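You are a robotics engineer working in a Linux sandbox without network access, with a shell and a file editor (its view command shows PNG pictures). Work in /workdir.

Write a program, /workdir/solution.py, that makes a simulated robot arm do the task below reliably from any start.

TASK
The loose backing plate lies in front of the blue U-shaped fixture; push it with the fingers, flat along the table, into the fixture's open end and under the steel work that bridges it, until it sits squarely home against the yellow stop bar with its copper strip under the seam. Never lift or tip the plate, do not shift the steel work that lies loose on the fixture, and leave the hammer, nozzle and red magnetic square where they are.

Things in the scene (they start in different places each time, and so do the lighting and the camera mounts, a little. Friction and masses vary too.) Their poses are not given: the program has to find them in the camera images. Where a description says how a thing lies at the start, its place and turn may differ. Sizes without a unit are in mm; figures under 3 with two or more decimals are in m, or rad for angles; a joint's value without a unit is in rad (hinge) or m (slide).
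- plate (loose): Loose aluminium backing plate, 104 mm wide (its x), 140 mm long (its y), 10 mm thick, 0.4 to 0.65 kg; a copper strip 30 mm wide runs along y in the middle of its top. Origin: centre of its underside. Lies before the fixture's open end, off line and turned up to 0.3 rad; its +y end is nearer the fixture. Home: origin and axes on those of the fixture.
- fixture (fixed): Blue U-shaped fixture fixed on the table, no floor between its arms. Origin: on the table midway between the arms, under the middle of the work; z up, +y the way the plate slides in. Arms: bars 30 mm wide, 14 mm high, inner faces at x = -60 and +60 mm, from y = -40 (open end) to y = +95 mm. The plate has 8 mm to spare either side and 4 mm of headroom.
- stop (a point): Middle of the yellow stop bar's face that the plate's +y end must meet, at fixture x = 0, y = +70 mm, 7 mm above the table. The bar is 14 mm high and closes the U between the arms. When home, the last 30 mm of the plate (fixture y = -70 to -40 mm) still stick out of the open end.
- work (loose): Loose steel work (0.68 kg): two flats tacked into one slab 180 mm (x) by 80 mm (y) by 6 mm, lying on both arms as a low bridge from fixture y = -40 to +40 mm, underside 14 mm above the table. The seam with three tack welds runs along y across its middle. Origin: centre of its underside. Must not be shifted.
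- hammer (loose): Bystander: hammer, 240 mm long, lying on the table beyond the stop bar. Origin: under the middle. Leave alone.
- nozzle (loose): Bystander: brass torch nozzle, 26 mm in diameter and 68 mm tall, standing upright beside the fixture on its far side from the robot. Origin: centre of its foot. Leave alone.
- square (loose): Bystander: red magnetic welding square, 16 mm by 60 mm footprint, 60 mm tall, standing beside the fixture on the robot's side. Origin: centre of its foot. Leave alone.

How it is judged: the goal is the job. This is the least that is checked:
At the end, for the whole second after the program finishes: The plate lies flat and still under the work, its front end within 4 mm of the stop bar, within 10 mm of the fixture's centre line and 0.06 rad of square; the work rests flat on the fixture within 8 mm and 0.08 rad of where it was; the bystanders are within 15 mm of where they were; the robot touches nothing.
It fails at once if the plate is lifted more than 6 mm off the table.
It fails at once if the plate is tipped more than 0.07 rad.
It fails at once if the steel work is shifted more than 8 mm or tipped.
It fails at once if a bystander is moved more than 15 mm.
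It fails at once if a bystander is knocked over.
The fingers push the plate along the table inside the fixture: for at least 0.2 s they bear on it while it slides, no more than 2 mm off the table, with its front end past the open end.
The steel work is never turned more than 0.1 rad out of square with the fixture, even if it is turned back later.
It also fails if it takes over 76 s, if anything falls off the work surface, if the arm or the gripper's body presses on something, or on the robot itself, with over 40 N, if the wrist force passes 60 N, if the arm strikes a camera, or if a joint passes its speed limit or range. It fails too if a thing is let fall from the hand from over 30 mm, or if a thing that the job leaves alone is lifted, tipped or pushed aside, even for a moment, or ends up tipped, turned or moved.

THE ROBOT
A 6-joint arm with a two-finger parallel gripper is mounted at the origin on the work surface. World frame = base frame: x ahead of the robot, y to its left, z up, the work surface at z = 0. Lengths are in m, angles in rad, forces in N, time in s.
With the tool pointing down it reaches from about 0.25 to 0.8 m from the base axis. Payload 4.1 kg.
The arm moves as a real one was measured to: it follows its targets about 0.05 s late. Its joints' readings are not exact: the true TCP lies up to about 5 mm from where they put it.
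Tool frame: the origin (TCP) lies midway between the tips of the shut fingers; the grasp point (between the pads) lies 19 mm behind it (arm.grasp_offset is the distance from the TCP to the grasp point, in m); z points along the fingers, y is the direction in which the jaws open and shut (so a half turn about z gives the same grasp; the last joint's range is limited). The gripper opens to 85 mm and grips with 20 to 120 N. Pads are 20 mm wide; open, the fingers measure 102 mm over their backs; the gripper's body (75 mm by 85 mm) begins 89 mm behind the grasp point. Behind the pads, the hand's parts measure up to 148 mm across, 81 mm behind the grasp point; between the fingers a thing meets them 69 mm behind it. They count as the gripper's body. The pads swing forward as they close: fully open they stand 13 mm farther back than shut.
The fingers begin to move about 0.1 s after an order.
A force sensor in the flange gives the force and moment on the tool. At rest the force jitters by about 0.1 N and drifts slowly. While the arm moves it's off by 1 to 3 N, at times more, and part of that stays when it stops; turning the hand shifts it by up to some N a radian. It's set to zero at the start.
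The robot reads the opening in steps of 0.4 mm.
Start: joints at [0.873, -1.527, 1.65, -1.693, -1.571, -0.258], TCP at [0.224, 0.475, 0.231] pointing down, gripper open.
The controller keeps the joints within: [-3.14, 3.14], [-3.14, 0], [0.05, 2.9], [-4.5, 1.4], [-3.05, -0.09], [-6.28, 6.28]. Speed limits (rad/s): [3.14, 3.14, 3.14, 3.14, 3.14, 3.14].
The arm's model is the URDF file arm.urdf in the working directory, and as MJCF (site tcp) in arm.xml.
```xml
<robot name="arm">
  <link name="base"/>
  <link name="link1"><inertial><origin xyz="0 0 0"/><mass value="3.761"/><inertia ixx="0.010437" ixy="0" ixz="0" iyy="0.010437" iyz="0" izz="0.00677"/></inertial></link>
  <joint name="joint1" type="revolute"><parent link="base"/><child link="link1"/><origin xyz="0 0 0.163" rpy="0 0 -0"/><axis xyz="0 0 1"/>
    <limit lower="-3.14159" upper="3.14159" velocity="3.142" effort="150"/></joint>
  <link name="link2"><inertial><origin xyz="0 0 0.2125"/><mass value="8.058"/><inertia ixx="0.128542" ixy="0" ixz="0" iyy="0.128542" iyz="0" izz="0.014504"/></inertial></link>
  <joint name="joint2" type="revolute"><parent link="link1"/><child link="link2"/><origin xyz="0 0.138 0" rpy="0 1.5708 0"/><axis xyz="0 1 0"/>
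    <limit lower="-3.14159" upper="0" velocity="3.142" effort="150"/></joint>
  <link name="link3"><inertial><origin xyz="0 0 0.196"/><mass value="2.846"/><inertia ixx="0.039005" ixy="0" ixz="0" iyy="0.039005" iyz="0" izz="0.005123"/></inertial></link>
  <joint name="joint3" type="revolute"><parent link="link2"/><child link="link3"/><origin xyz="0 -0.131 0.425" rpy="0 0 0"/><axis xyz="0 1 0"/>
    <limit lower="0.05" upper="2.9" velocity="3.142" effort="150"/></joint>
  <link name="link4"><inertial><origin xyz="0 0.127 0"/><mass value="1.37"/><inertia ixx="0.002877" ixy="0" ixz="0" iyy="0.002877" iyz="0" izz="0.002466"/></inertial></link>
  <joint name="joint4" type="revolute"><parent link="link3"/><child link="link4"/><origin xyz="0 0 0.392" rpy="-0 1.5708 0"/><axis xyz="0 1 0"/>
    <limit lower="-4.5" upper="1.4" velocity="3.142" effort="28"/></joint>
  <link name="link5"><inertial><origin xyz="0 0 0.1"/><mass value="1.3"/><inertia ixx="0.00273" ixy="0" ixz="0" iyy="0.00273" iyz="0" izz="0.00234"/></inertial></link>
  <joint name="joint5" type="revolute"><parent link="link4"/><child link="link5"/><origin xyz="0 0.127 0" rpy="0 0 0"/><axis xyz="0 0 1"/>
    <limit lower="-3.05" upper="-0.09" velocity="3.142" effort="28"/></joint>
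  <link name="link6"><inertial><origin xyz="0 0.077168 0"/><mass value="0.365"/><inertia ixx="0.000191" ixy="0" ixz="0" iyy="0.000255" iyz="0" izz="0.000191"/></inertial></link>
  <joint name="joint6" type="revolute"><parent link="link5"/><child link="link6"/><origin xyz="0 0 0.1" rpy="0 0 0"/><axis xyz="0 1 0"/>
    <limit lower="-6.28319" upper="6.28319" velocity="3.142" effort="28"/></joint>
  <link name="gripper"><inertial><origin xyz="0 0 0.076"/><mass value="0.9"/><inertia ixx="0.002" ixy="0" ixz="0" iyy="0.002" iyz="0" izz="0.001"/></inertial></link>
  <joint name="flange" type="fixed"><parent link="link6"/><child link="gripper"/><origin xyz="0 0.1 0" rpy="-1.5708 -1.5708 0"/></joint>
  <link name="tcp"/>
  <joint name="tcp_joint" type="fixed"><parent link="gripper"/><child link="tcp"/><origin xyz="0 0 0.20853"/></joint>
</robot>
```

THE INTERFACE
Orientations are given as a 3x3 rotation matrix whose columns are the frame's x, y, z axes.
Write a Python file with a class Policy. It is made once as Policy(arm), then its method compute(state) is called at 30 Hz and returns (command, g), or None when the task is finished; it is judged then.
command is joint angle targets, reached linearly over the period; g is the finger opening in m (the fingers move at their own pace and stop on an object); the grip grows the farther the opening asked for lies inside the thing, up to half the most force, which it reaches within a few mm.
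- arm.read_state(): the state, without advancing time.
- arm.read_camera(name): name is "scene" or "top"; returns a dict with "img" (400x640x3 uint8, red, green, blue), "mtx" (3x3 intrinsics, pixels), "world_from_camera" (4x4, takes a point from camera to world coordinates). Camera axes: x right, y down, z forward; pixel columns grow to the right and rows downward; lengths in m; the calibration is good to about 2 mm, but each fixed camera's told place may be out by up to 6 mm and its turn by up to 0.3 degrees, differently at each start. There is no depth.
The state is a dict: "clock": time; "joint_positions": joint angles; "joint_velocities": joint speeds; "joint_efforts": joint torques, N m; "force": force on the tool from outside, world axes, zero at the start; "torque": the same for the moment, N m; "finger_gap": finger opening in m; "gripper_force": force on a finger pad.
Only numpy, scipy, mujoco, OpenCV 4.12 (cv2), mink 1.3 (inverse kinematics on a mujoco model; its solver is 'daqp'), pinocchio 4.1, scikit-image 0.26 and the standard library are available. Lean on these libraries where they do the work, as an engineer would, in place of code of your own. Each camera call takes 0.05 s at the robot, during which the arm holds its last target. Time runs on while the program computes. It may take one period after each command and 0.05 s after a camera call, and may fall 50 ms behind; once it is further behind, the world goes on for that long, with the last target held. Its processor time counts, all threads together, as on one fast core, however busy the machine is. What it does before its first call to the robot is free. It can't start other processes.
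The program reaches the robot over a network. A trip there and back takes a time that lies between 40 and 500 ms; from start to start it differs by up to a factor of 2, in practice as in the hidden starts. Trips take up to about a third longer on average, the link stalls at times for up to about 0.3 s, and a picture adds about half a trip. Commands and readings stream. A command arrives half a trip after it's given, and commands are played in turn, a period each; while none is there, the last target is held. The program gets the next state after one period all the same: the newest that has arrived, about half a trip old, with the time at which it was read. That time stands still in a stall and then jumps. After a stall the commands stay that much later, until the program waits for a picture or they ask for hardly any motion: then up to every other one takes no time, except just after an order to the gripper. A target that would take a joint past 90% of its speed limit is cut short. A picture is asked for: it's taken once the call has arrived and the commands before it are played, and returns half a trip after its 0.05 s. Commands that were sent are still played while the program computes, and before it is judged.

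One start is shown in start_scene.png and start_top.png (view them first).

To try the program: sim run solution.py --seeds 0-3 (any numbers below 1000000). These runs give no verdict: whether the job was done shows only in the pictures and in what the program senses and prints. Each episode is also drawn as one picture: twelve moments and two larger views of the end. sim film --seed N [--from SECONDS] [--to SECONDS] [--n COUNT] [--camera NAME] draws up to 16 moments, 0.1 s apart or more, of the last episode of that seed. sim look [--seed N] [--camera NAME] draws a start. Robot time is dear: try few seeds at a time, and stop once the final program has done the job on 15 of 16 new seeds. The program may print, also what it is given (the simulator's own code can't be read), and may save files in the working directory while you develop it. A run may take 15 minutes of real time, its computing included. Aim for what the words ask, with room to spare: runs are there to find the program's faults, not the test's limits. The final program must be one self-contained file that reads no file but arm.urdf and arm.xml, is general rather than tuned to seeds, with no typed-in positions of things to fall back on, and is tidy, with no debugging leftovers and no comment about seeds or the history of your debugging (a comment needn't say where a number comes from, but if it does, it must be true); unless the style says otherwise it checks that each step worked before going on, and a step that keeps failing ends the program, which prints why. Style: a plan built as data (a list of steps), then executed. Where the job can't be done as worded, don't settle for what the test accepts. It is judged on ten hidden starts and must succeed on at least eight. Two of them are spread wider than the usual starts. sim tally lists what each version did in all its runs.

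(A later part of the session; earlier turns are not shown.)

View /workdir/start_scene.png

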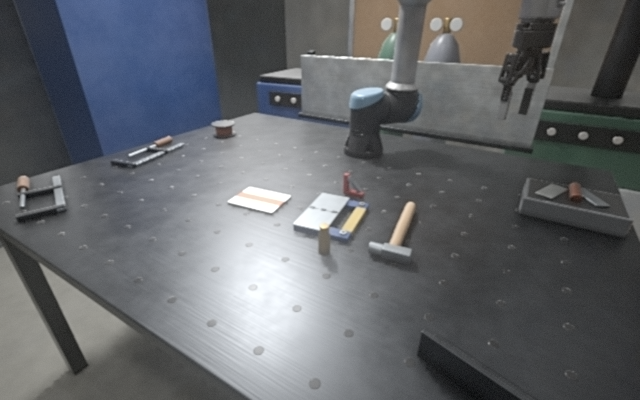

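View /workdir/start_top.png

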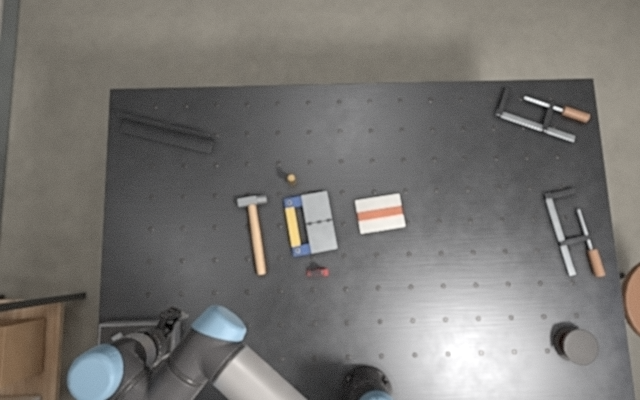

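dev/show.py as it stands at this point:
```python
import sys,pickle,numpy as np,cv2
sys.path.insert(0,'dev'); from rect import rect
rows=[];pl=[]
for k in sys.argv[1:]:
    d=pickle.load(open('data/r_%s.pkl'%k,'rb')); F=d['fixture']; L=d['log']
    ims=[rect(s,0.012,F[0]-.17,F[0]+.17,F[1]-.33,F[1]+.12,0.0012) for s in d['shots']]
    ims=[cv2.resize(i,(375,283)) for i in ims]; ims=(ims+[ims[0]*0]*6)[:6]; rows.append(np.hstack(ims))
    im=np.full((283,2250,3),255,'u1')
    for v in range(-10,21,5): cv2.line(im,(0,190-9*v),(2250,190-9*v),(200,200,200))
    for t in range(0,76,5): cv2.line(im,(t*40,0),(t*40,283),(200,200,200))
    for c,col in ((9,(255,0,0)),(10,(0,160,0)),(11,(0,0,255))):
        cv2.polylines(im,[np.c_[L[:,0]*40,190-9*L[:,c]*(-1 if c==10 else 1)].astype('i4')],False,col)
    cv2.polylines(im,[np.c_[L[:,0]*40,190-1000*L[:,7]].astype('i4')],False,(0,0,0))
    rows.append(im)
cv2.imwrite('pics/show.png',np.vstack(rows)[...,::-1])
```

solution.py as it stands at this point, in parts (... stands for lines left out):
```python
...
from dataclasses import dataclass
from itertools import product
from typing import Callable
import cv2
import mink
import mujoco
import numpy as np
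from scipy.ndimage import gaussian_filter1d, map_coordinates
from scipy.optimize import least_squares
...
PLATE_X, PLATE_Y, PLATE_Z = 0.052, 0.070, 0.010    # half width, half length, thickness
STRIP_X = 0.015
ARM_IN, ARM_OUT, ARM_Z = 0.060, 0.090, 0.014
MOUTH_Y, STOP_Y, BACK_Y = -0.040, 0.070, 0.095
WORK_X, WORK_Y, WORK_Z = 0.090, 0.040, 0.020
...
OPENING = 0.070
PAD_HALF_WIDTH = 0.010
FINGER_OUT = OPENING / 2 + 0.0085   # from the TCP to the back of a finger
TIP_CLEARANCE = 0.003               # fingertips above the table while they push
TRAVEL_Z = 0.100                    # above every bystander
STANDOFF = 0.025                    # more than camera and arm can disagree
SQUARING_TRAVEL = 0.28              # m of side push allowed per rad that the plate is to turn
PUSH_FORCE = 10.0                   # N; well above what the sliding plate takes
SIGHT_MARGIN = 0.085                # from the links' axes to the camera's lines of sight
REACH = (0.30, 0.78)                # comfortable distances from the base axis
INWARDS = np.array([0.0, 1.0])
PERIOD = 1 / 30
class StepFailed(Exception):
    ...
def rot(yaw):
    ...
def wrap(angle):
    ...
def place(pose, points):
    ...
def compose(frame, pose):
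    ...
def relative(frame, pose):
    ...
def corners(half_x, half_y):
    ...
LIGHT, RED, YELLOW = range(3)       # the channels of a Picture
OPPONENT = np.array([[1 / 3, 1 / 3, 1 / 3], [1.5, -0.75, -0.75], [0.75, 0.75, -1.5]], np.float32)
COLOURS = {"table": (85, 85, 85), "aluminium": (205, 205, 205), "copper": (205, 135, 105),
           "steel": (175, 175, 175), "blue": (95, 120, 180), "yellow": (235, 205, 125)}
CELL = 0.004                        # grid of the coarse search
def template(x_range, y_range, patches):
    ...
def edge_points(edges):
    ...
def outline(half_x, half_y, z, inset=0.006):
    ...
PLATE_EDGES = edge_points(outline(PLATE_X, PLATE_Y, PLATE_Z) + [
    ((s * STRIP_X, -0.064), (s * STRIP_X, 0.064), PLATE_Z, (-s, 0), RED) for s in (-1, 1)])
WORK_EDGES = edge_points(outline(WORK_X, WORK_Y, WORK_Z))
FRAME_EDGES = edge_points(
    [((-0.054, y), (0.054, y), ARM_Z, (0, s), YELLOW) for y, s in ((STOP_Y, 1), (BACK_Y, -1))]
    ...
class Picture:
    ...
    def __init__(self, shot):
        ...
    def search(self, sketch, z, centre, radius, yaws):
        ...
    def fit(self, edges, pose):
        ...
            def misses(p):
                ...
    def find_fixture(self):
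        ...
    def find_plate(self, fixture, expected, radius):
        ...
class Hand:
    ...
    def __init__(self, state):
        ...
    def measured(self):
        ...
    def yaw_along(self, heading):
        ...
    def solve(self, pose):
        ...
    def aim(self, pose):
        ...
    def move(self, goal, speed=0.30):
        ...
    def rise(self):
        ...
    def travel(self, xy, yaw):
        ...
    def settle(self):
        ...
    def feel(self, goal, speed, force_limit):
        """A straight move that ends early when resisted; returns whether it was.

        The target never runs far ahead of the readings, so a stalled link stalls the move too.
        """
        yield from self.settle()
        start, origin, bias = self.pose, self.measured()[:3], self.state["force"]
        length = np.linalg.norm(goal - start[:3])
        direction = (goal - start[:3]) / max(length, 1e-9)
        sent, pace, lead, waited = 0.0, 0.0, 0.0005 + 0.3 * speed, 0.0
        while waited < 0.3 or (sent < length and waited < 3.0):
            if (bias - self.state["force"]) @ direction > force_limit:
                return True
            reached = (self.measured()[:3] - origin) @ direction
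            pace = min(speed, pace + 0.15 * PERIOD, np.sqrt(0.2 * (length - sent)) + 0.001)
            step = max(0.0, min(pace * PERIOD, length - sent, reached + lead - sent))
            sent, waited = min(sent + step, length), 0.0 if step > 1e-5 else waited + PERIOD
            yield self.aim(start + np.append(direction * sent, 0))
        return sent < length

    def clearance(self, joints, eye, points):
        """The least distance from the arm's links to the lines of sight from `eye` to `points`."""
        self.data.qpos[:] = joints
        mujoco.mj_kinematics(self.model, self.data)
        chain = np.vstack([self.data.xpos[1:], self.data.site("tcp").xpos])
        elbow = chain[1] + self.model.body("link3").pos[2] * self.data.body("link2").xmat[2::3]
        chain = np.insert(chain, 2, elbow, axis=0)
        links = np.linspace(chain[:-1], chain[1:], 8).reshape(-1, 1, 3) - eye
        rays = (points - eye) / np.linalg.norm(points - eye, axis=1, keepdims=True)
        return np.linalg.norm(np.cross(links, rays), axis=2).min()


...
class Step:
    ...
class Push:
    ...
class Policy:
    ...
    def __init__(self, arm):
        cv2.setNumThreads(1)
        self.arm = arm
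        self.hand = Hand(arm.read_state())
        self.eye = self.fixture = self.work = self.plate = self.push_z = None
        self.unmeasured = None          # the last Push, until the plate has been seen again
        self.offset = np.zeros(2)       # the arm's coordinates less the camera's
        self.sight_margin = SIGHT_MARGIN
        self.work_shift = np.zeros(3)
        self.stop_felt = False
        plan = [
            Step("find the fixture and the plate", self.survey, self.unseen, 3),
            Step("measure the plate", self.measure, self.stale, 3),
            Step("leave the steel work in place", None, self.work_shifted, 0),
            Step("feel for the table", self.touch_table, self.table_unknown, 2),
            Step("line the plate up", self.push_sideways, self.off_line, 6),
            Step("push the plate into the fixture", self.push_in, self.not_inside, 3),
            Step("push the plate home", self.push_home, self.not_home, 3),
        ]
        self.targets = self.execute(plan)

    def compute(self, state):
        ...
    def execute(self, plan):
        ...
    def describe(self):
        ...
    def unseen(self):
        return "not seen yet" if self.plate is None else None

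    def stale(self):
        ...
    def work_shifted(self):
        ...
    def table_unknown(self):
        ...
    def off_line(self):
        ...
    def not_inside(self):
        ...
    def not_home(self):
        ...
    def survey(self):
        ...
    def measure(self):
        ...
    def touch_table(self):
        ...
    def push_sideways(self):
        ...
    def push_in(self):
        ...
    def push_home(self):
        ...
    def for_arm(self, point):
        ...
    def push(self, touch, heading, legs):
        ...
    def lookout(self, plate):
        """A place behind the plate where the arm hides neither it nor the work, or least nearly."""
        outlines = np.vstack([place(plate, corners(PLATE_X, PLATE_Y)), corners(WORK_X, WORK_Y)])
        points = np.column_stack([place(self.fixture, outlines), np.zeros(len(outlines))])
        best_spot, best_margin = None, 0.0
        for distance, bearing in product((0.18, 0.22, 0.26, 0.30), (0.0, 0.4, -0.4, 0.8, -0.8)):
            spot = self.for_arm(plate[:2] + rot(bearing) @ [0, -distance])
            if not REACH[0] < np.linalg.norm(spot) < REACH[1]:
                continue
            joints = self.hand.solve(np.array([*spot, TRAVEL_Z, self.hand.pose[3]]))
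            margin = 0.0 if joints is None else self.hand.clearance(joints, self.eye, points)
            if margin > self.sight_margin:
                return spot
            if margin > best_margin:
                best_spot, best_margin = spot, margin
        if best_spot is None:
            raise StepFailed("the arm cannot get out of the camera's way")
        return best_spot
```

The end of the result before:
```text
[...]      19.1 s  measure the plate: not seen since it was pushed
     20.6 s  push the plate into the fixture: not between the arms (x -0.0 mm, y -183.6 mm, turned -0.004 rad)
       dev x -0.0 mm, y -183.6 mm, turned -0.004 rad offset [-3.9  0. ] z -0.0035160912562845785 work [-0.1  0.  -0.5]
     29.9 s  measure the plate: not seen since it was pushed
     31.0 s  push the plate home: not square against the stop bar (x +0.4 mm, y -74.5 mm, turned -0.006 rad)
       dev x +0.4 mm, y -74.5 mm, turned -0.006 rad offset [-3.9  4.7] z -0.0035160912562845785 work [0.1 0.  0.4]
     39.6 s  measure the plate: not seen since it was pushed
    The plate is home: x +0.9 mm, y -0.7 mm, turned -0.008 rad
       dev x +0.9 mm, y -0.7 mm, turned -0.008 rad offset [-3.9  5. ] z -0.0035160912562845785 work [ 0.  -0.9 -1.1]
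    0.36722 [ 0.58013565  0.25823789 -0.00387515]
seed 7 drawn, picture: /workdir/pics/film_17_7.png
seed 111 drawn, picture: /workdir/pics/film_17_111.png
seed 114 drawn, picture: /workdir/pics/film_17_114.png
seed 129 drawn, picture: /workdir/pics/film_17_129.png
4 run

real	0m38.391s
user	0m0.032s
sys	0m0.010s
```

```bash
cd /workdir; python3 dev/show.py 0.40551 0.40556 0.40849 0.36722
```

View /workdir/pics/show.png

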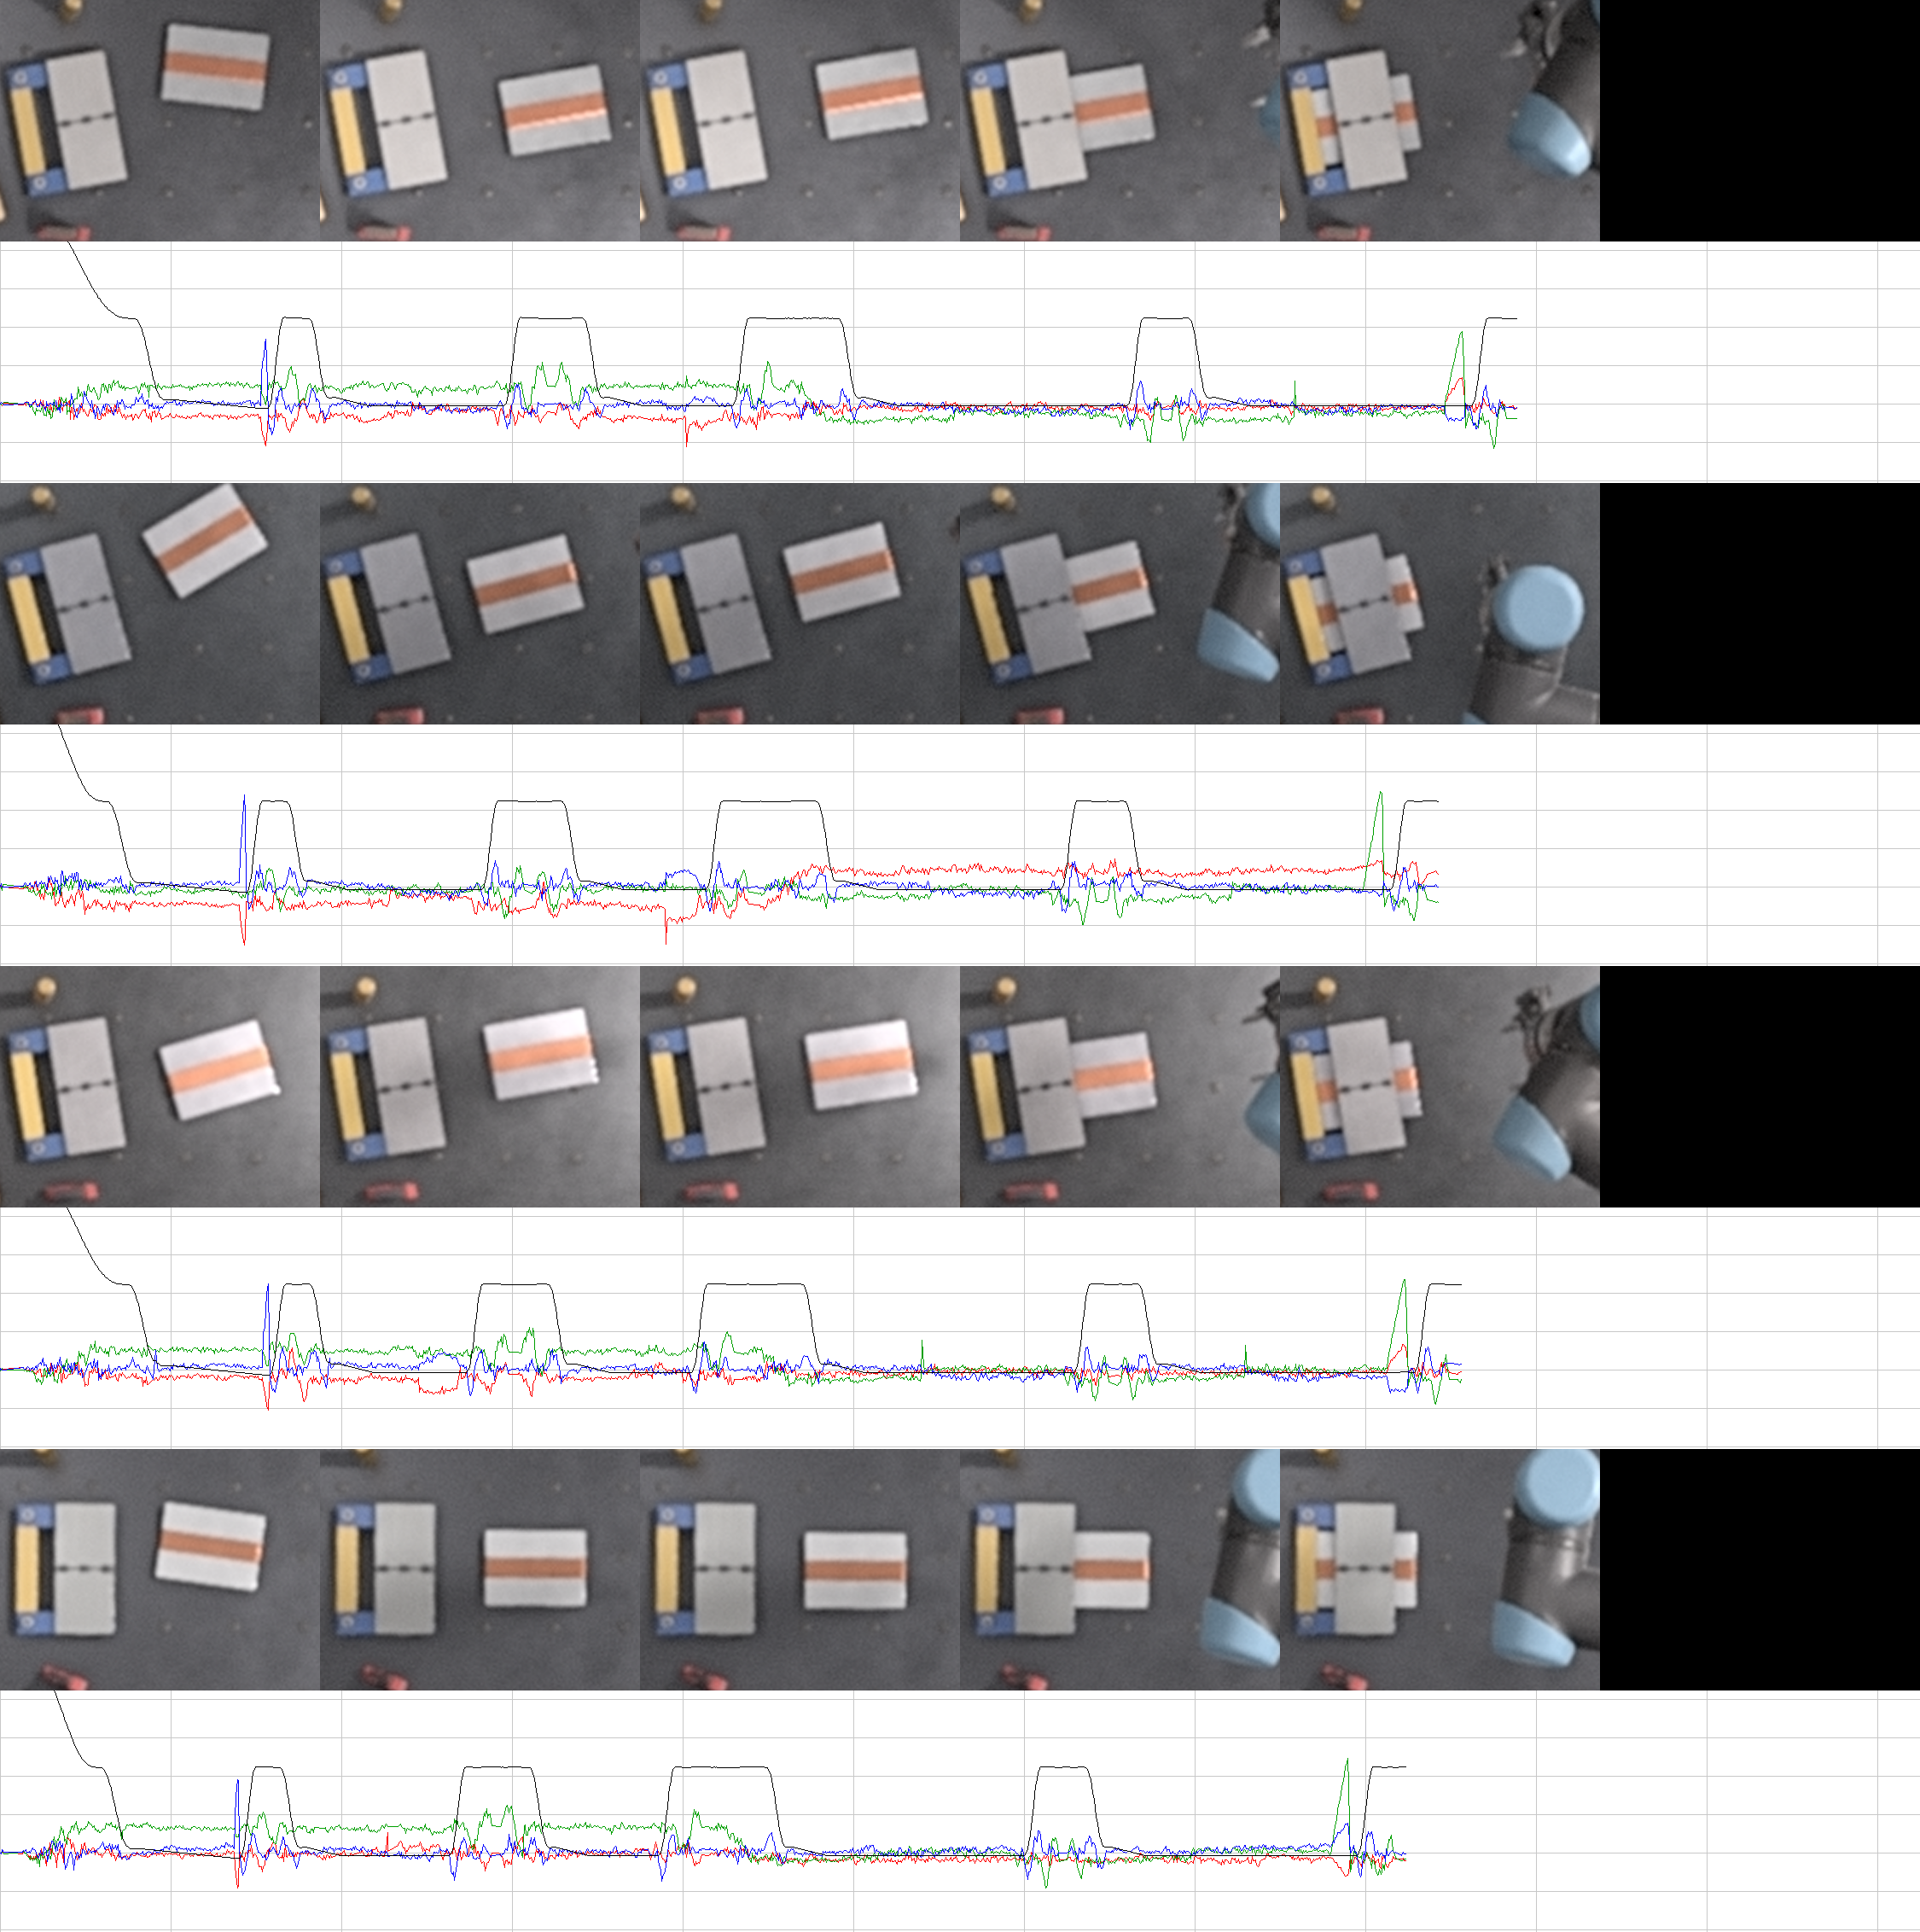

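```bash
cd /workdir; python3 - <<'E'
s=open('solution.py').read()
old=s[s.index("        sent, pace, lead, waited ="):s.index("    def clearance")]
new='''        lead = 0.0005 + 0.3 * speed
        sent, pace, waited, resisted = 0.0, 0.0, 0.0, 0
        while waited < 0.3 or (sent < length and waited < 3.0):
            resisted = resisted + 1 if (bias - self.state["force"]) @ direction > force_limit else 0
            if resisted == 4:
                return True
            reached = (self.measured()[:3] - origin) @ direction
            pace = min(speed, pace + 0.15 * PERIOD, np.sqrt(0.2 * (length - sent)) + 0.001)
            step = 0.0 if resisted else np.clip(reached + lead - sent, 0, pace * PERIOD)
            before, sent = sent, min(sent + step, length)
            waited = 0.0 if sent > before + 1e-5 else waited + PERIOD
            yield self.aim(start + np.append(direction * sent, 0))
        return sent < length

'''
s=s.replace(old,new).replace("ends early when resisted; returns whether it was.","ends early on lasting resistance; returns whether it did.")
s=s.replace('"""A place behind the plate where the arm hides neither it nor the work, or least nearly."""','"""The nearest place behind the plate where the arm hides neither it nor the work.\n\n        Failing that, the place where the arm is farthest from the lines of sight.\n        """')
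open('solution.py','w').write(s)
E
sim run solution.py --seeds 2000-2007 | tee /tmp/a | grep -v -e "measure the" -e "not seen yet" -e "not felt" -e printed
```

```text
seed 2000: ran (36.6 s, 0.35 s of it while the program computed)
  peaks (forces smoothed over 0.04 s; joint_speed as a share of its limit): {'wrist_N': 13.18, 'joint_speed': 0.54}
      7.9 s  line the plate up: off line (x +15.4 mm, y -197.2 mm, turned +0.021 rad)
     14.1 s  push the plate into the fixture: not between the arms (x +2.5 mm, y -195.6 mm, turned -0.006 rad)
     25.1 s  push the plate home: not square against the stop bar (x +1.3 mm, y -69.9 mm, turned -0.005 rad)
    The plate is home: x +1.3 mm, y -0.7 mm, turned -0.005 rad
seed 2001: ran (41.55 s, 0.33 s of it while the program computed)
  peaks (forces smoothed over 0.04 s; joint_speed as a share of its limit): {'wrist_N': 13.04, 'joint_speed': 0.55}
      8.1 s  line the plate up: off line (x -8.5 mm, y -170.5 mm, turned -0.030 rad)
     14.3 s  line the plate up: off line (x +3.1 mm, y -169.2 mm, turned -0.002 rad)
     20.4 s  push the plate into the fixture: not between the arms (x +0.4 mm, y -169.2 mm, turned -0.004 rad)
     30.4 s  push the plate home: not square against the stop bar (x +0.8 mm, y -71.0 mm, turned -0.007 rad)
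    The plate is home: x +1.2 mm, y -1.7 mm, turned -0.003 rad
seed 2002: ran (44.41 s, 0.34 s of it while the program computed)
  peaks (forces smoothed over 0.04 s; joint_speed as a share of its limit): {'wrist_N': 13.29, 'joint_speed': 0.54}
      7.8 s  line the plate up: off line (x +41.7 mm, y -182.8 mm, turned -0.278 rad)
     15.5 s  line the plate up: off line (x -12.9 mm, y -198.1 mm, turned -0.006 rad)
     21.9 s  push the plate into the fixture: not between the arms (x -0.1 mm, y -198.1 mm, turned -0.005 rad)
     32.9 s  push the plate home: not square against the stop bar (x +0.6 mm, y -66.4 mm, turned +0.000 rad)
    The plate is home: x +0.3 mm, y +0.0 mm, turned +0.004 rad
seed 2003: ran (43.03 s, 0.34 s of it while the program computed)
  peaks (forces smoothed over 0.04 s; joint_speed as a share of its limit): {'wrist_N': 13.31, 'joint_speed': 0.54}
      7.9 s  line the plate up: off line (x -5.3 mm, y -164.7 mm, turned -0.224 rad)
     14.8 s  line the plate up: off line (x +28.7 mm, y -153.2 mm, turned -0.018 rad)
     21.7 s  push the plate into the fixture: not between the arms (x +0.2 mm, y -153.8 mm, turned -0.004 rad)
     31.4 s  push the plate home: not square against the stop bar (x +0.7 mm, y -69.7 mm, turned -0.005 rad)
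    The plate is home: x +0.9 mm, y -0.5 mm, turned -0.004 rad
seed 2004: ran (43.78 s, 0.37 s of it while the program computed)
  peaks (forces smoothed over 0.04 s; joint_speed as a share of its limit): {'wrist_N': 11.61, 'joint_speed': 0.53}
      8.2 s  line the plate up: off line (x -11.0 mm, y -177.8 mm, turned +0.132 rad)
     14.8 s  line the plate up: off line (x +17.1 mm, y -184.9 mm, turned +0.004 rad)
     21.4 s  push the plate into the fixture: not between the arms (x +0.0 mm, y -185.1 mm, turned -0.000 rad)
     32.1 s  push the plate home: not square against the stop bar (x +0.5 mm, y -72.8 mm, turned -0.001 rad)
    The plate is home: x +0.1 mm, y -1.1 mm, turned +0.004 rad
seed 2005: ran (42.44 s, 0.34 s of it while the program computed)
  peaks (forces smoothed over 0.04 s; joint_speed as a share of its limit): {'wrist_N': 11.47, 'joint_speed': 0.55}
      7.7 s  line the plate up: off line (x -25.2 mm, y -182.0 mm, turned -0.023 rad)
     14.2 s  line the plate up: off line (x +3.5 mm, y -181.1 mm, turned -0.007 rad)
     20.3 s  push the plate into the fixture: not between the arms (x +0.0 mm, y -181.1 mm, turned -0.008 rad)
     30.7 s  push the plate home: not square against the stop bar (x +1.1 mm, y -70.6 mm, turned -0.005 rad)
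    The plate is home: x +0.8 mm, y +0.4 mm, turned -0.005 rad
seed 2006: ran (44.02 s, 0.33 s of it while the program computed)
  peaks (forces smoothed over 0.04 s; joint_speed as a share of its limit): {'wrist_N': 12.27, 'joint_speed': 0.54}
      7.8 s  line the plate up: off line (x +45.0 mm, y -156.6 mm, turned -0.267 rad)
     15.6 s  line the plate up: off line (x -5.4 mm, y -170.9 mm, turned -0.013 rad)
     21.9 s  push the plate into the fixture: not between the arms (x -1.0 mm, y -170.9 mm, turned -0.013 rad)
     32.0 s  push the plate home: not square against the stop bar (x +2.0 mm, y -73.6 mm, turned -0.004 rad)
    The plate is home: x +0.7 mm, y +0.3 mm, turned -0.010 rad
seed 2007: ran (44.46 s, 0.36 s of it while the program computed)
  peaks (forces smoothed over 0.04 s; joint_speed as a share of its limit): {'wrist_N': 13.22, 'joint_speed': 0.55}
      8.2 s  line the plate up: off line (x +25.5 mm, y -188.2 mm, turned -0.186 rad)
     15.5 s  line the plate up: off line (x -8.9 mm, y -198.4 mm, turned -0.007 rad)
     21.8 s  push the plate into the fixture: not between the arms (x -0.4 mm, y -198.3 mm, turned -0.004 rad)
     32.8 s  push the plate home: not square against the stop bar (x +0.7 mm, y -71.7 mm, turned +0.003 rad)
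    The plate is home: x +0.5 mm, y -0.2 mm, turned +0.001 rad
seed 2000 drawn, picture: /workdir/pics/film_25_2000.png
seed 2001 drawn, picture: /workdir/pics/film_25_2001.png
seed 2002 drawn, picture: /workdir/pics/film_25_2002.png
seed 2003 drawn, picture: /workdir/pics/film_25_2003.png
seed 2004 drawn, picture: /workdir/pics/film_25_2004.png
seed 2005 drawn, picture: /workdir/pics/film_25_2005.png
seed 2006 drawn, picture: /workdir/pics/film_25_2006.png
seed 2007 drawn, picture: /workdir/pics/film_25_2007.png
8 run
```

```bash
cd /workdir; sim run solution.py --seeds 2008-2015 | tee /tmp/b | grep -v -e "measure the" -e "not seen yet" -e "not felt" -e printed -e drawn; grep -c -e failed -e Giving /tmp/a /tmp/b
python3 - <<'E'
import cv2,re,numpy as np
fs=re.findall(r'/workdir/\S+png',open('/tmp/a').read()+open('/tmp/b').read())
T=[]
for f in fs:
    im=cv2.imread(f); top=cv2.resize(im[760:1020,140:440],(360,312),interpolation=cv2.INTER_CUBIC)
    a=cv2.resize(im[85:185,70:230],(250,156),interpolation=cv2.INTER_CUBIC); b=cv2.resize(im[535:635,970:1130],(250,156),interpolation=cv2.INTER_CUBIC)
    T.append(np.hstack([top,np.vstack([a,b])]))
T+=[T[0]*0]*2
cv2.imwrite('pics/ends.png',np.vstack([np.hstack(T[i:i+3]) for i in range(0,18,3)]))
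E
sim tally solution.py
```

View /workdir/pics/ends.png

```bash
cd /workdir; sed -n 1,60p solution.py; grep -n -i -e seed -e debug -e "self\.q\b" -e "self.last" solution.py
```

```text
seed 2008: ran (44.0 s, 0.34 s of it while the program computed)
  peaks (forces smoothed over 0.04 s; joint_speed as a share of its limit): {'wrist_N': 28.13, 'joint_speed': 0.54}
      8.1 s  line the plate up: off line (x -20.6 mm, y -170.3 mm, turned -0.276 rad)
     15.6 s  line the plate up: off line (x +28.0 mm, y -155.0 mm, turned -0.006 rad)
     22.4 s  push the plate into the fixture: not between the arms (x +0.1 mm, y -154.9 mm, turned -0.009 rad)
     32.1 s  push the plate home: not square against the stop bar (x +1.1 mm, y -76.2 mm, turned -0.009 rad)
    The plate is home: x +1.6 mm, y +0.0 mm, turned -0.009 rad
seed 2009: ran (43.94 s, 0.33 s of it while the program computed)
  peaks (forces smoothed over 0.04 s; joint_speed as a share of its limit): {'wrist_N': 13.02, 'joint_speed': 0.54}
      8.0 s  line the plate up: off line (x +29.0 mm, y -194.3 mm, turned -0.152 rad)
     14.9 s  line the plate up: off line (x -9.7 mm, y -202.1 mm, turned -0.008 rad)
     21.2 s  push the plate into the fixture: not between the arms (x -0.2 mm, y -202.2 mm, turned -0.007 rad)
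     32.3 s  push the plate home: not square against the stop bar (x +1.2 mm, y -67.5 mm, turned -0.008 rad)
    The plate is home: x +1.3 mm, y -0.2 mm, turned -0.007 rad
seed 2010: ran (43.68 s, 0.34 s of it while the program computed)
  peaks (forces smoothed over 0.04 s; joint_speed as a share of its limit): {'wrist_N': 15.95, 'joint_speed': 0.54}
      7.8 s  line the plate up: off line (x -10.1 mm, y -186.3 mm, turned -0.185 rad)
     14.7 s  line the plate up: off line (x +17.8 mm, y -176.9 mm, turned -0.016 rad)
     21.3 s  push the plate into the fixture: not between the arms (x +0.4 mm, y -177.2 mm, turned +0.000 rad)
     31.7 s  push the plate home: not square against the stop bar (x +0.3 mm, y -68.2 mm, turned -0.004 rad)
    The plate is home: x +0.6 mm, y +0.3 mm, turned -0.001 rad
seed 2011: ran (42.57 s, 0.34 s of it while the program computed)
  peaks (forces smoothed over 0.04 s; joint_speed as a share of its limit): {'wrist_N': 12.79, 'joint_speed': 0.55}
      8.1 s  line the plate up: off line (x -23.2 mm, y -176.4 mm, turned -0.085 rad)
     14.6 s  line the plate up: off line (x +4.4 mm, y -172.0 mm, turned -0.013 rad)
     20.8 s  push the plate into the fixture: not between the arms (x +0.7 mm, y -172.0 mm, turned -0.011 rad)
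     30.9 s  push the plate home: not square against the stop bar (x +0.7 mm, y -74.4 mm, turned -0.004 rad)
    The plate is home: x +1.0 mm, y -0.2 mm, turned -0.001 rad
seed 2012: ran (35.66 s, 0.35 s of it while the program computed)
  peaks (forces smoothed over 0.04 s; joint_speed as a share of its limit): {'wrist_N': 13.57, 'joint_speed': 0.54}
      8.1 s  line the plate up: off line (x -19.7 mm, y -166.7 mm, turned -0.099 rad)
     14.5 s  push the plate into the fixture: not between the arms (x -0.2 mm, y -161.3 mm, turned +0.003 rad)
     24.2 s  push the plate home: not square against the stop bar (x -0.4 mm, y -74.3 mm, turned +0.005 rad)
    The plate is home: x -0.1 mm, y -1.1 mm, turned +0.002 rad
seed 2013: ran (37.65 s, 0.34 s of it while the program computed)
  peaks (forces smoothed over 0.04 s; joint_speed as a share of its limit): {'wrist_N': 12.77, 'joint_speed': 0.55}
      8.2 s  line the plate up: off line (x +42.6 mm, y -178.6 mm, turned -0.019 rad)
     15.2 s  push the plate into the fixture: not between the arms (x +0.9 mm, y -179.2 mm, turned -0.001 rad)
     25.6 s  push the plate home: not square against the stop bar (x +1.2 mm, y -76.0 mm, turned -0.006 rad)
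    The plate is home: x +1.1 mm, y -0.1 mm, turned -0.003 rad
seed 2014: ran (42.77 s, 0.34 s of it while the program computed)
  peaks (forces smoothed over 0.04 s; joint_speed as a share of its limit): {'wrist_N': 12.96, 'joint_speed': 0.54}
      7.8 s  line the plate up: off line (x +25.0 mm, y -154.6 mm, turned +0.198 rad)
     14.9 s  line the plate up: off line (x -15.1 mm, y -143.4 mm, turned -0.002 rad)
     21.4 s  push the plate into the fixture: not between the arms (x +0.0 mm, y -143.4 mm, turned -0.003 rad)
     30.7 s  push the plate home: not square against the stop bar (x -0.1 mm, y -75.9 mm, turned +0.003 rad)
    The plate is home: x +0.4 mm, y -0.2 mm, turned +0.000 rad
seed 2015: ran (44.37 s, 0.34 s of it while the program computed)
  peaks (forces smoothed over 0.04 s; joint_speed as a share of its limit): {'wrist_N': 12.47, 'joint_speed': 0.56}
      8.2 s  line the plate up: off line (x -3.5 mm, y -152.4 mm, turned +0.220 rad)
     15.2 s  line the plate up: off line (x +34.1 mm, y -163.3 mm, turned +0.025 rad)
     22.3 s  push the plate into the fixture: not between the arms (x +0.3 mm, y -161.5 mm, turned -0.010 rad)
     32.2 s  push the plate home: not square against the stop bar (x +1.1 mm, y -74.1 mm, turned -0.007 rad)
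    The plate is home: x +1.3 mm, y +0.7 mm, turned -0.007 rad
8 run
/tmp/a:0
/tmp/b:0
version 1, dev/grab.py: 2 runs, on seeds 0-1; peak wrist force 0 N, highest fall 0 mm, largest shift of a thing to be left alone 0 mm
version 2, dev/grab.py: 10 runs, on seeds 2-11; peak wrist force 0 N, highest fall 0 mm, largest shift of a thing to be left alone 0 mm
version 3, dev/try.py: 1 runs, on seeds 0; peak wrist force 13 N, highest fall 0 mm, largest shift of a thing to be left alone 0 mm
version 4, dev/try.py: 4 runs, on seeds 7,111,114,129; peak wrist force 14 N, highest fall 0 mm, largest shift of a thing to be left alone 0 mm
version 5, solution.py as it stands: 16 runs, on seeds 2000-2015; peak wrist force 28 N, highest fall 0 mm, largest shift of a thing to be left alone 0 mm
```

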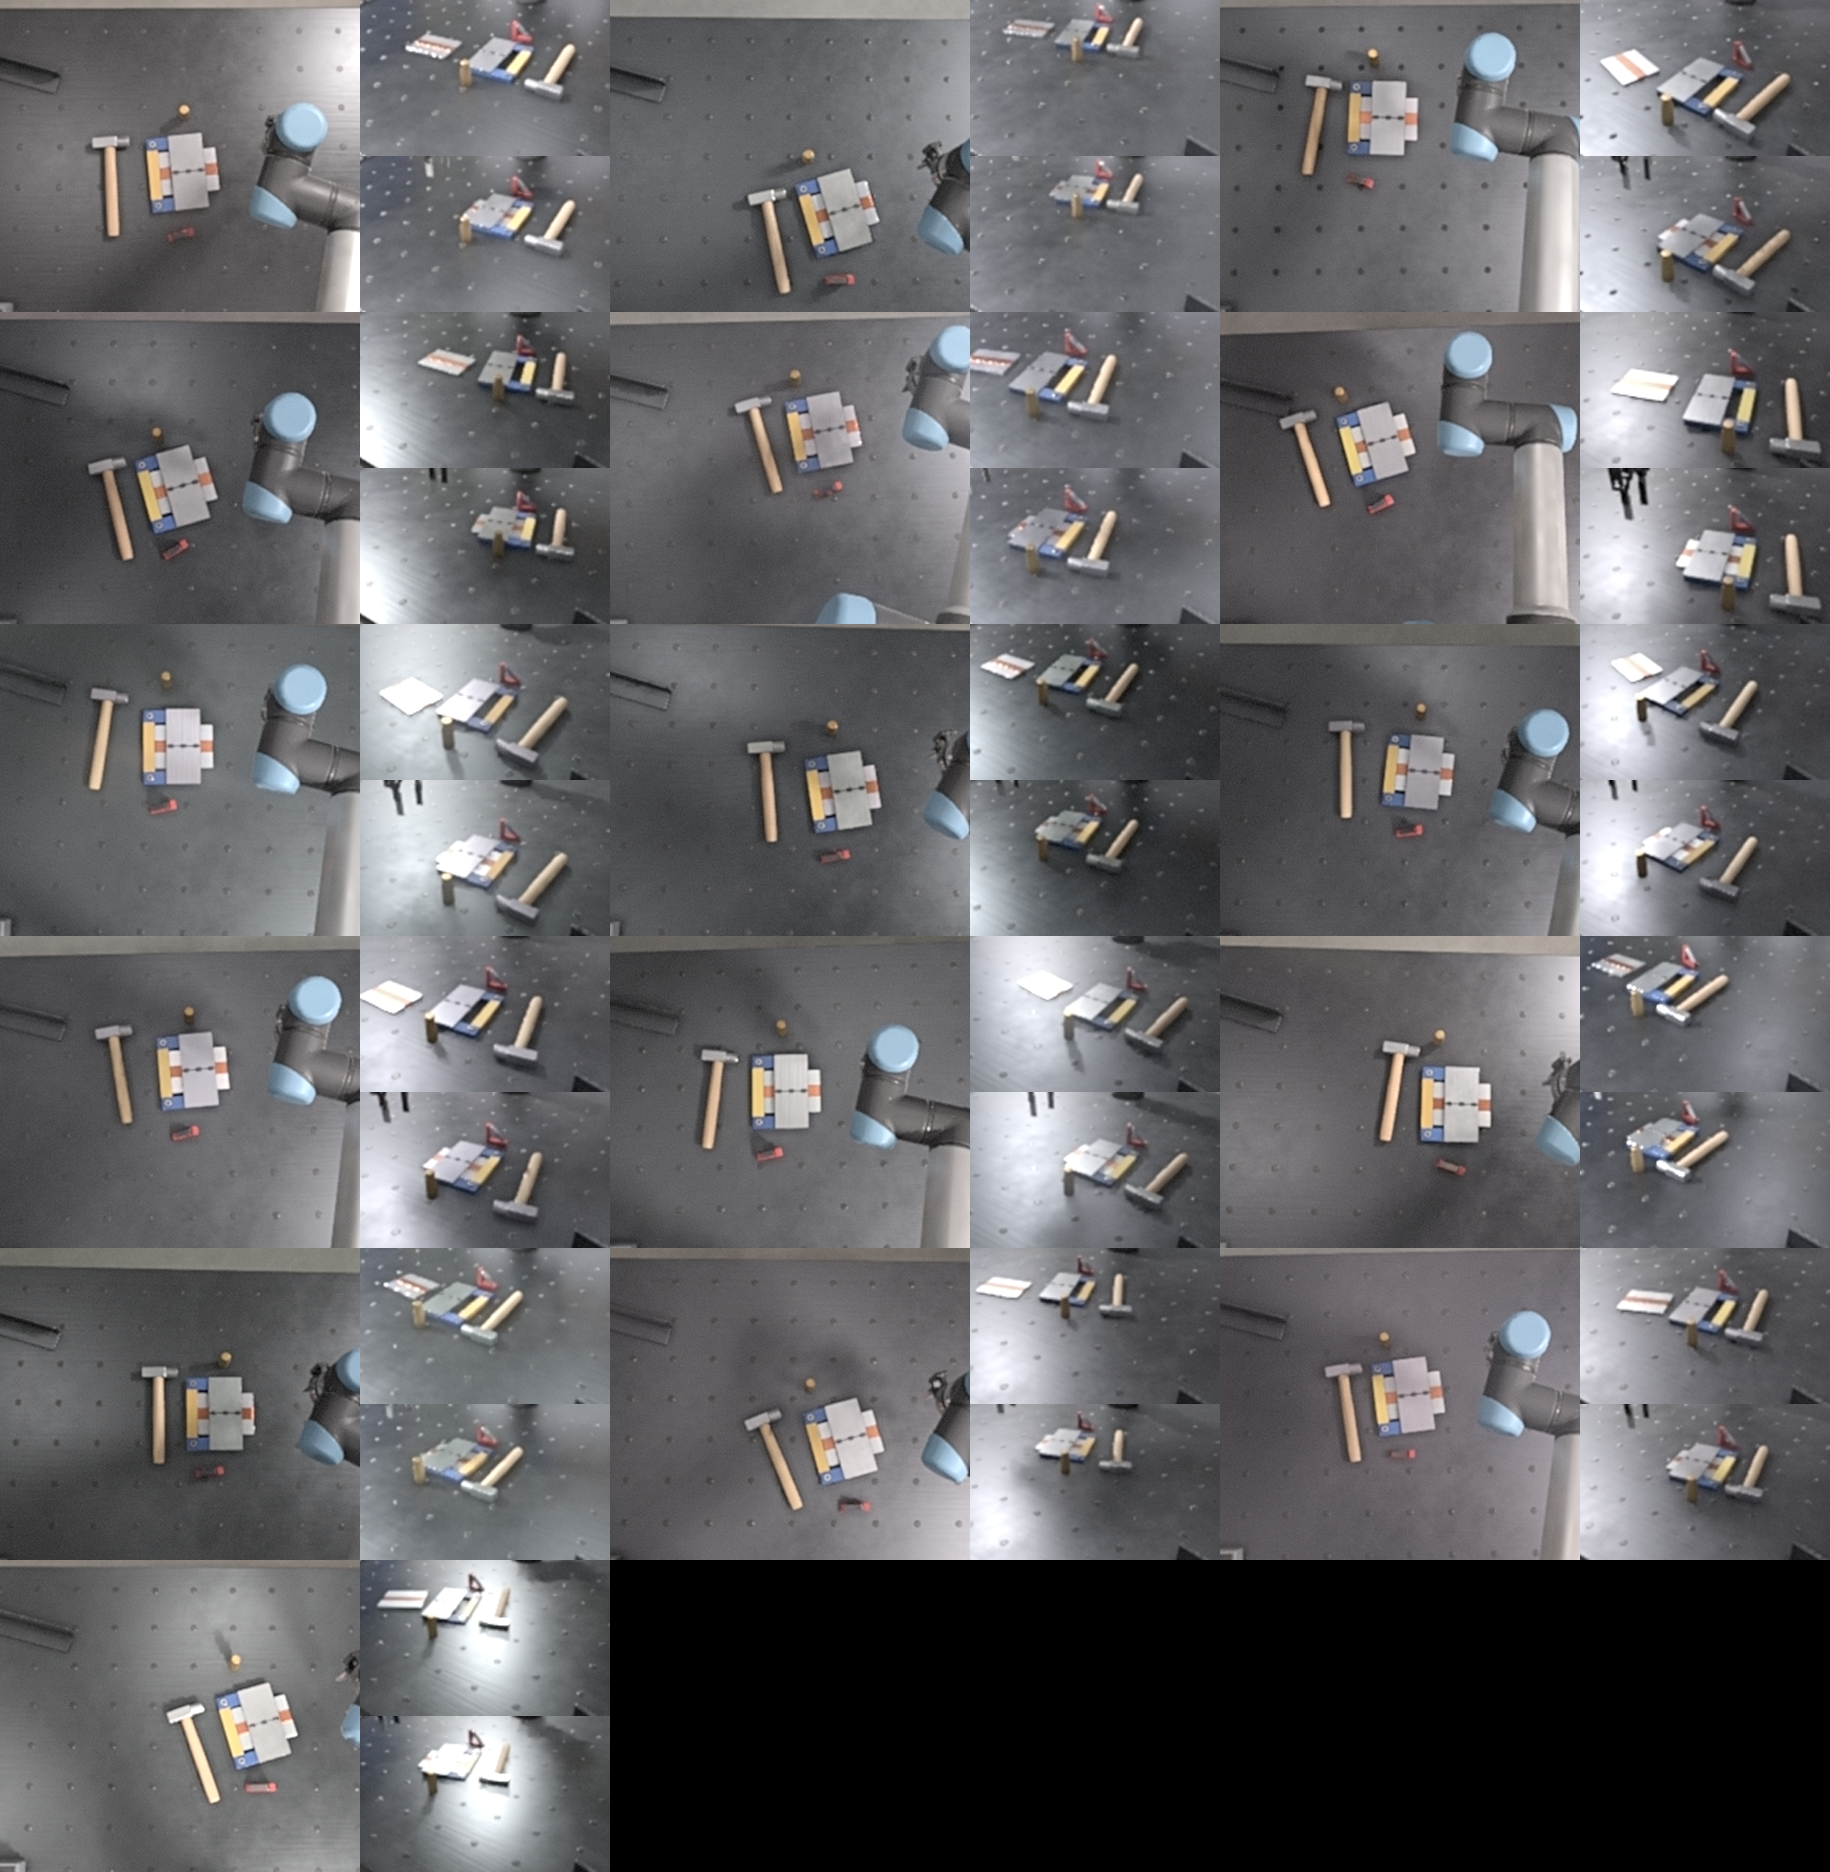

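```text
"""Push the backing plate along the table into the fixture, under the steel work.

The top camera measures the plate against the fixture. Two fingers push on its long sides until
it is square and on the centre line, then on its rear end until the wrist feels the stop bar.
After each push the plate's edge shows where the fingers really were, which corrects the offset
between camera and arm; the table's height is found by touch.
"""
from dataclasses import dataclass
from itertools import product
from typing import Callable

import cv2
import mink
import mujoco
import numpy as np
from scipy.ndimage import gaussian_filter1d, map_coordinates
from scipy.optimize import least_squares

# Sizes of the things, in m, each in its own frame.
PLATE_X, PLATE_Y, PLATE_Z = 0.052, 0.070, 0.010    # half width, half length, thickness
STRIP_X = 0.015
ARM_IN, ARM_OUT, ARM_Z = 0.060, 0.090, 0.014
MOUTH_Y, STOP_Y, BACK_Y = -0.040, 0.070, 0.095
WORK_X, WORK_Y, WORK_Z = 0.090, 0.040, 0.020

# The hand pushes with both fingers, held apart, so that an edge turns square to the push.
OPENING = 0.070
PAD_HALF_WIDTH = 0.010
FINGER_OUT = OPENING / 2 + 0.0085   # from the TCP to the back of a finger
TIP_CLEARANCE = 0.003               # fingertips above the table while they push
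TRAVEL_Z = 0.100                    # above every bystander
STANDOFF = 0.025                    # more than camera and arm can disagree
SQUARING_TRAVEL = 0.28              # m of side push allowed per rad that the plate is to turn
PUSH_FORCE = 10.0                   # N; well above what the sliding plate takes
SIGHT_MARGIN = 0.085                # from the links' axes to the camera's lines of sight
REACH = (0.30, 0.78)                # comfortable distances from the base axis
INWARDS = np.array([0.0, 1.0])
PERIOD = 1 / 30


class StepFailed(Exception):
    """A step did not do what it should; the message says why."""


# ---------------------------------------------------------------- planar poses (x, y, yaw)

def rot(yaw):
    c, s = np.cos(yaw), np.sin(yaw)
    return np.array([[c, -s], [s, c]])


def wrap(angle):
    return (angle + np.pi) % (2 * np.pi) - np.pi


def place(pose, points):
    """Points given in the frame `pose`, expressed in its parent frame."""
    return np.asarray(points) @ rot(pose[2]).T + pose[:2]
```

```bash
cd /workdir; cp $(sim film --seed 2008 --from 7 --to 42 --n 16 | grep -o '/workdir/\S*png') pics/f.png
```

View /workdir/pics/f.png

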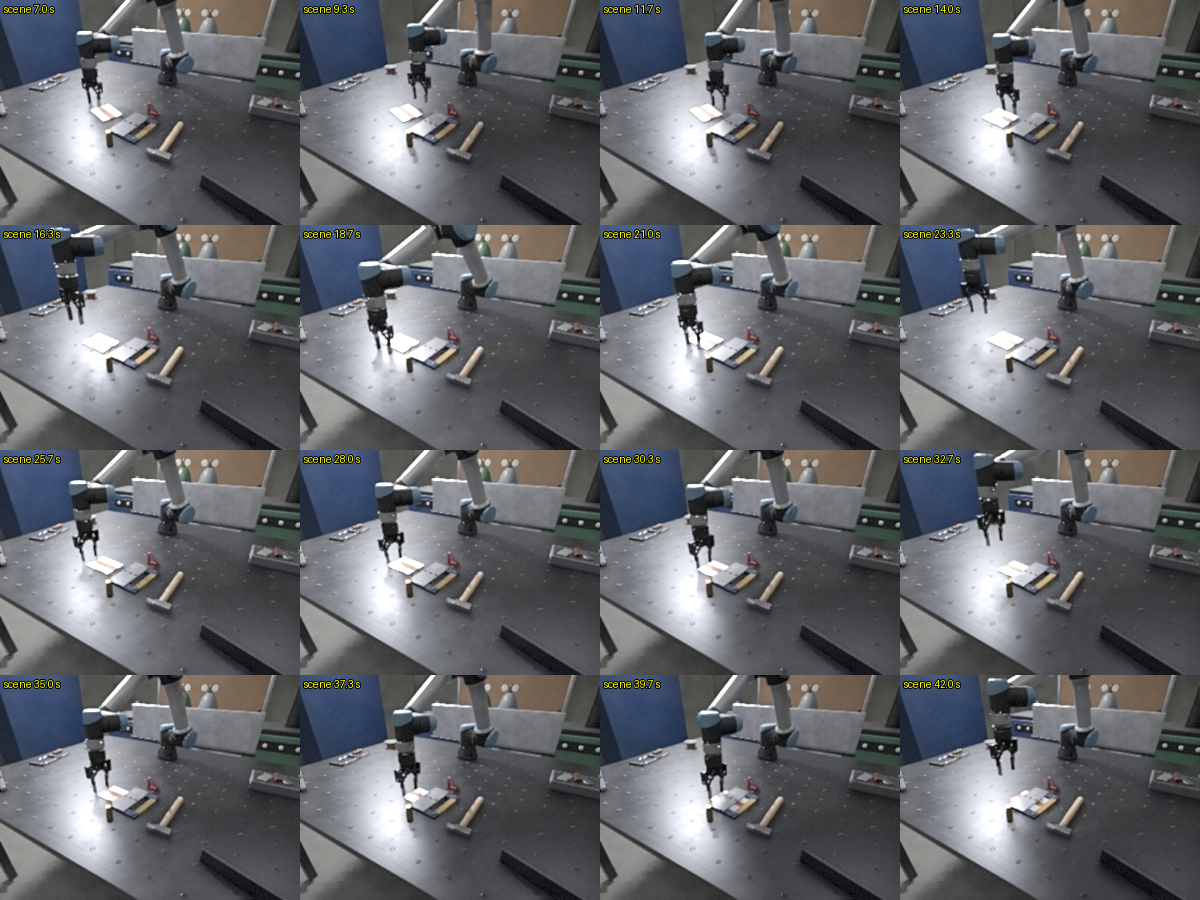

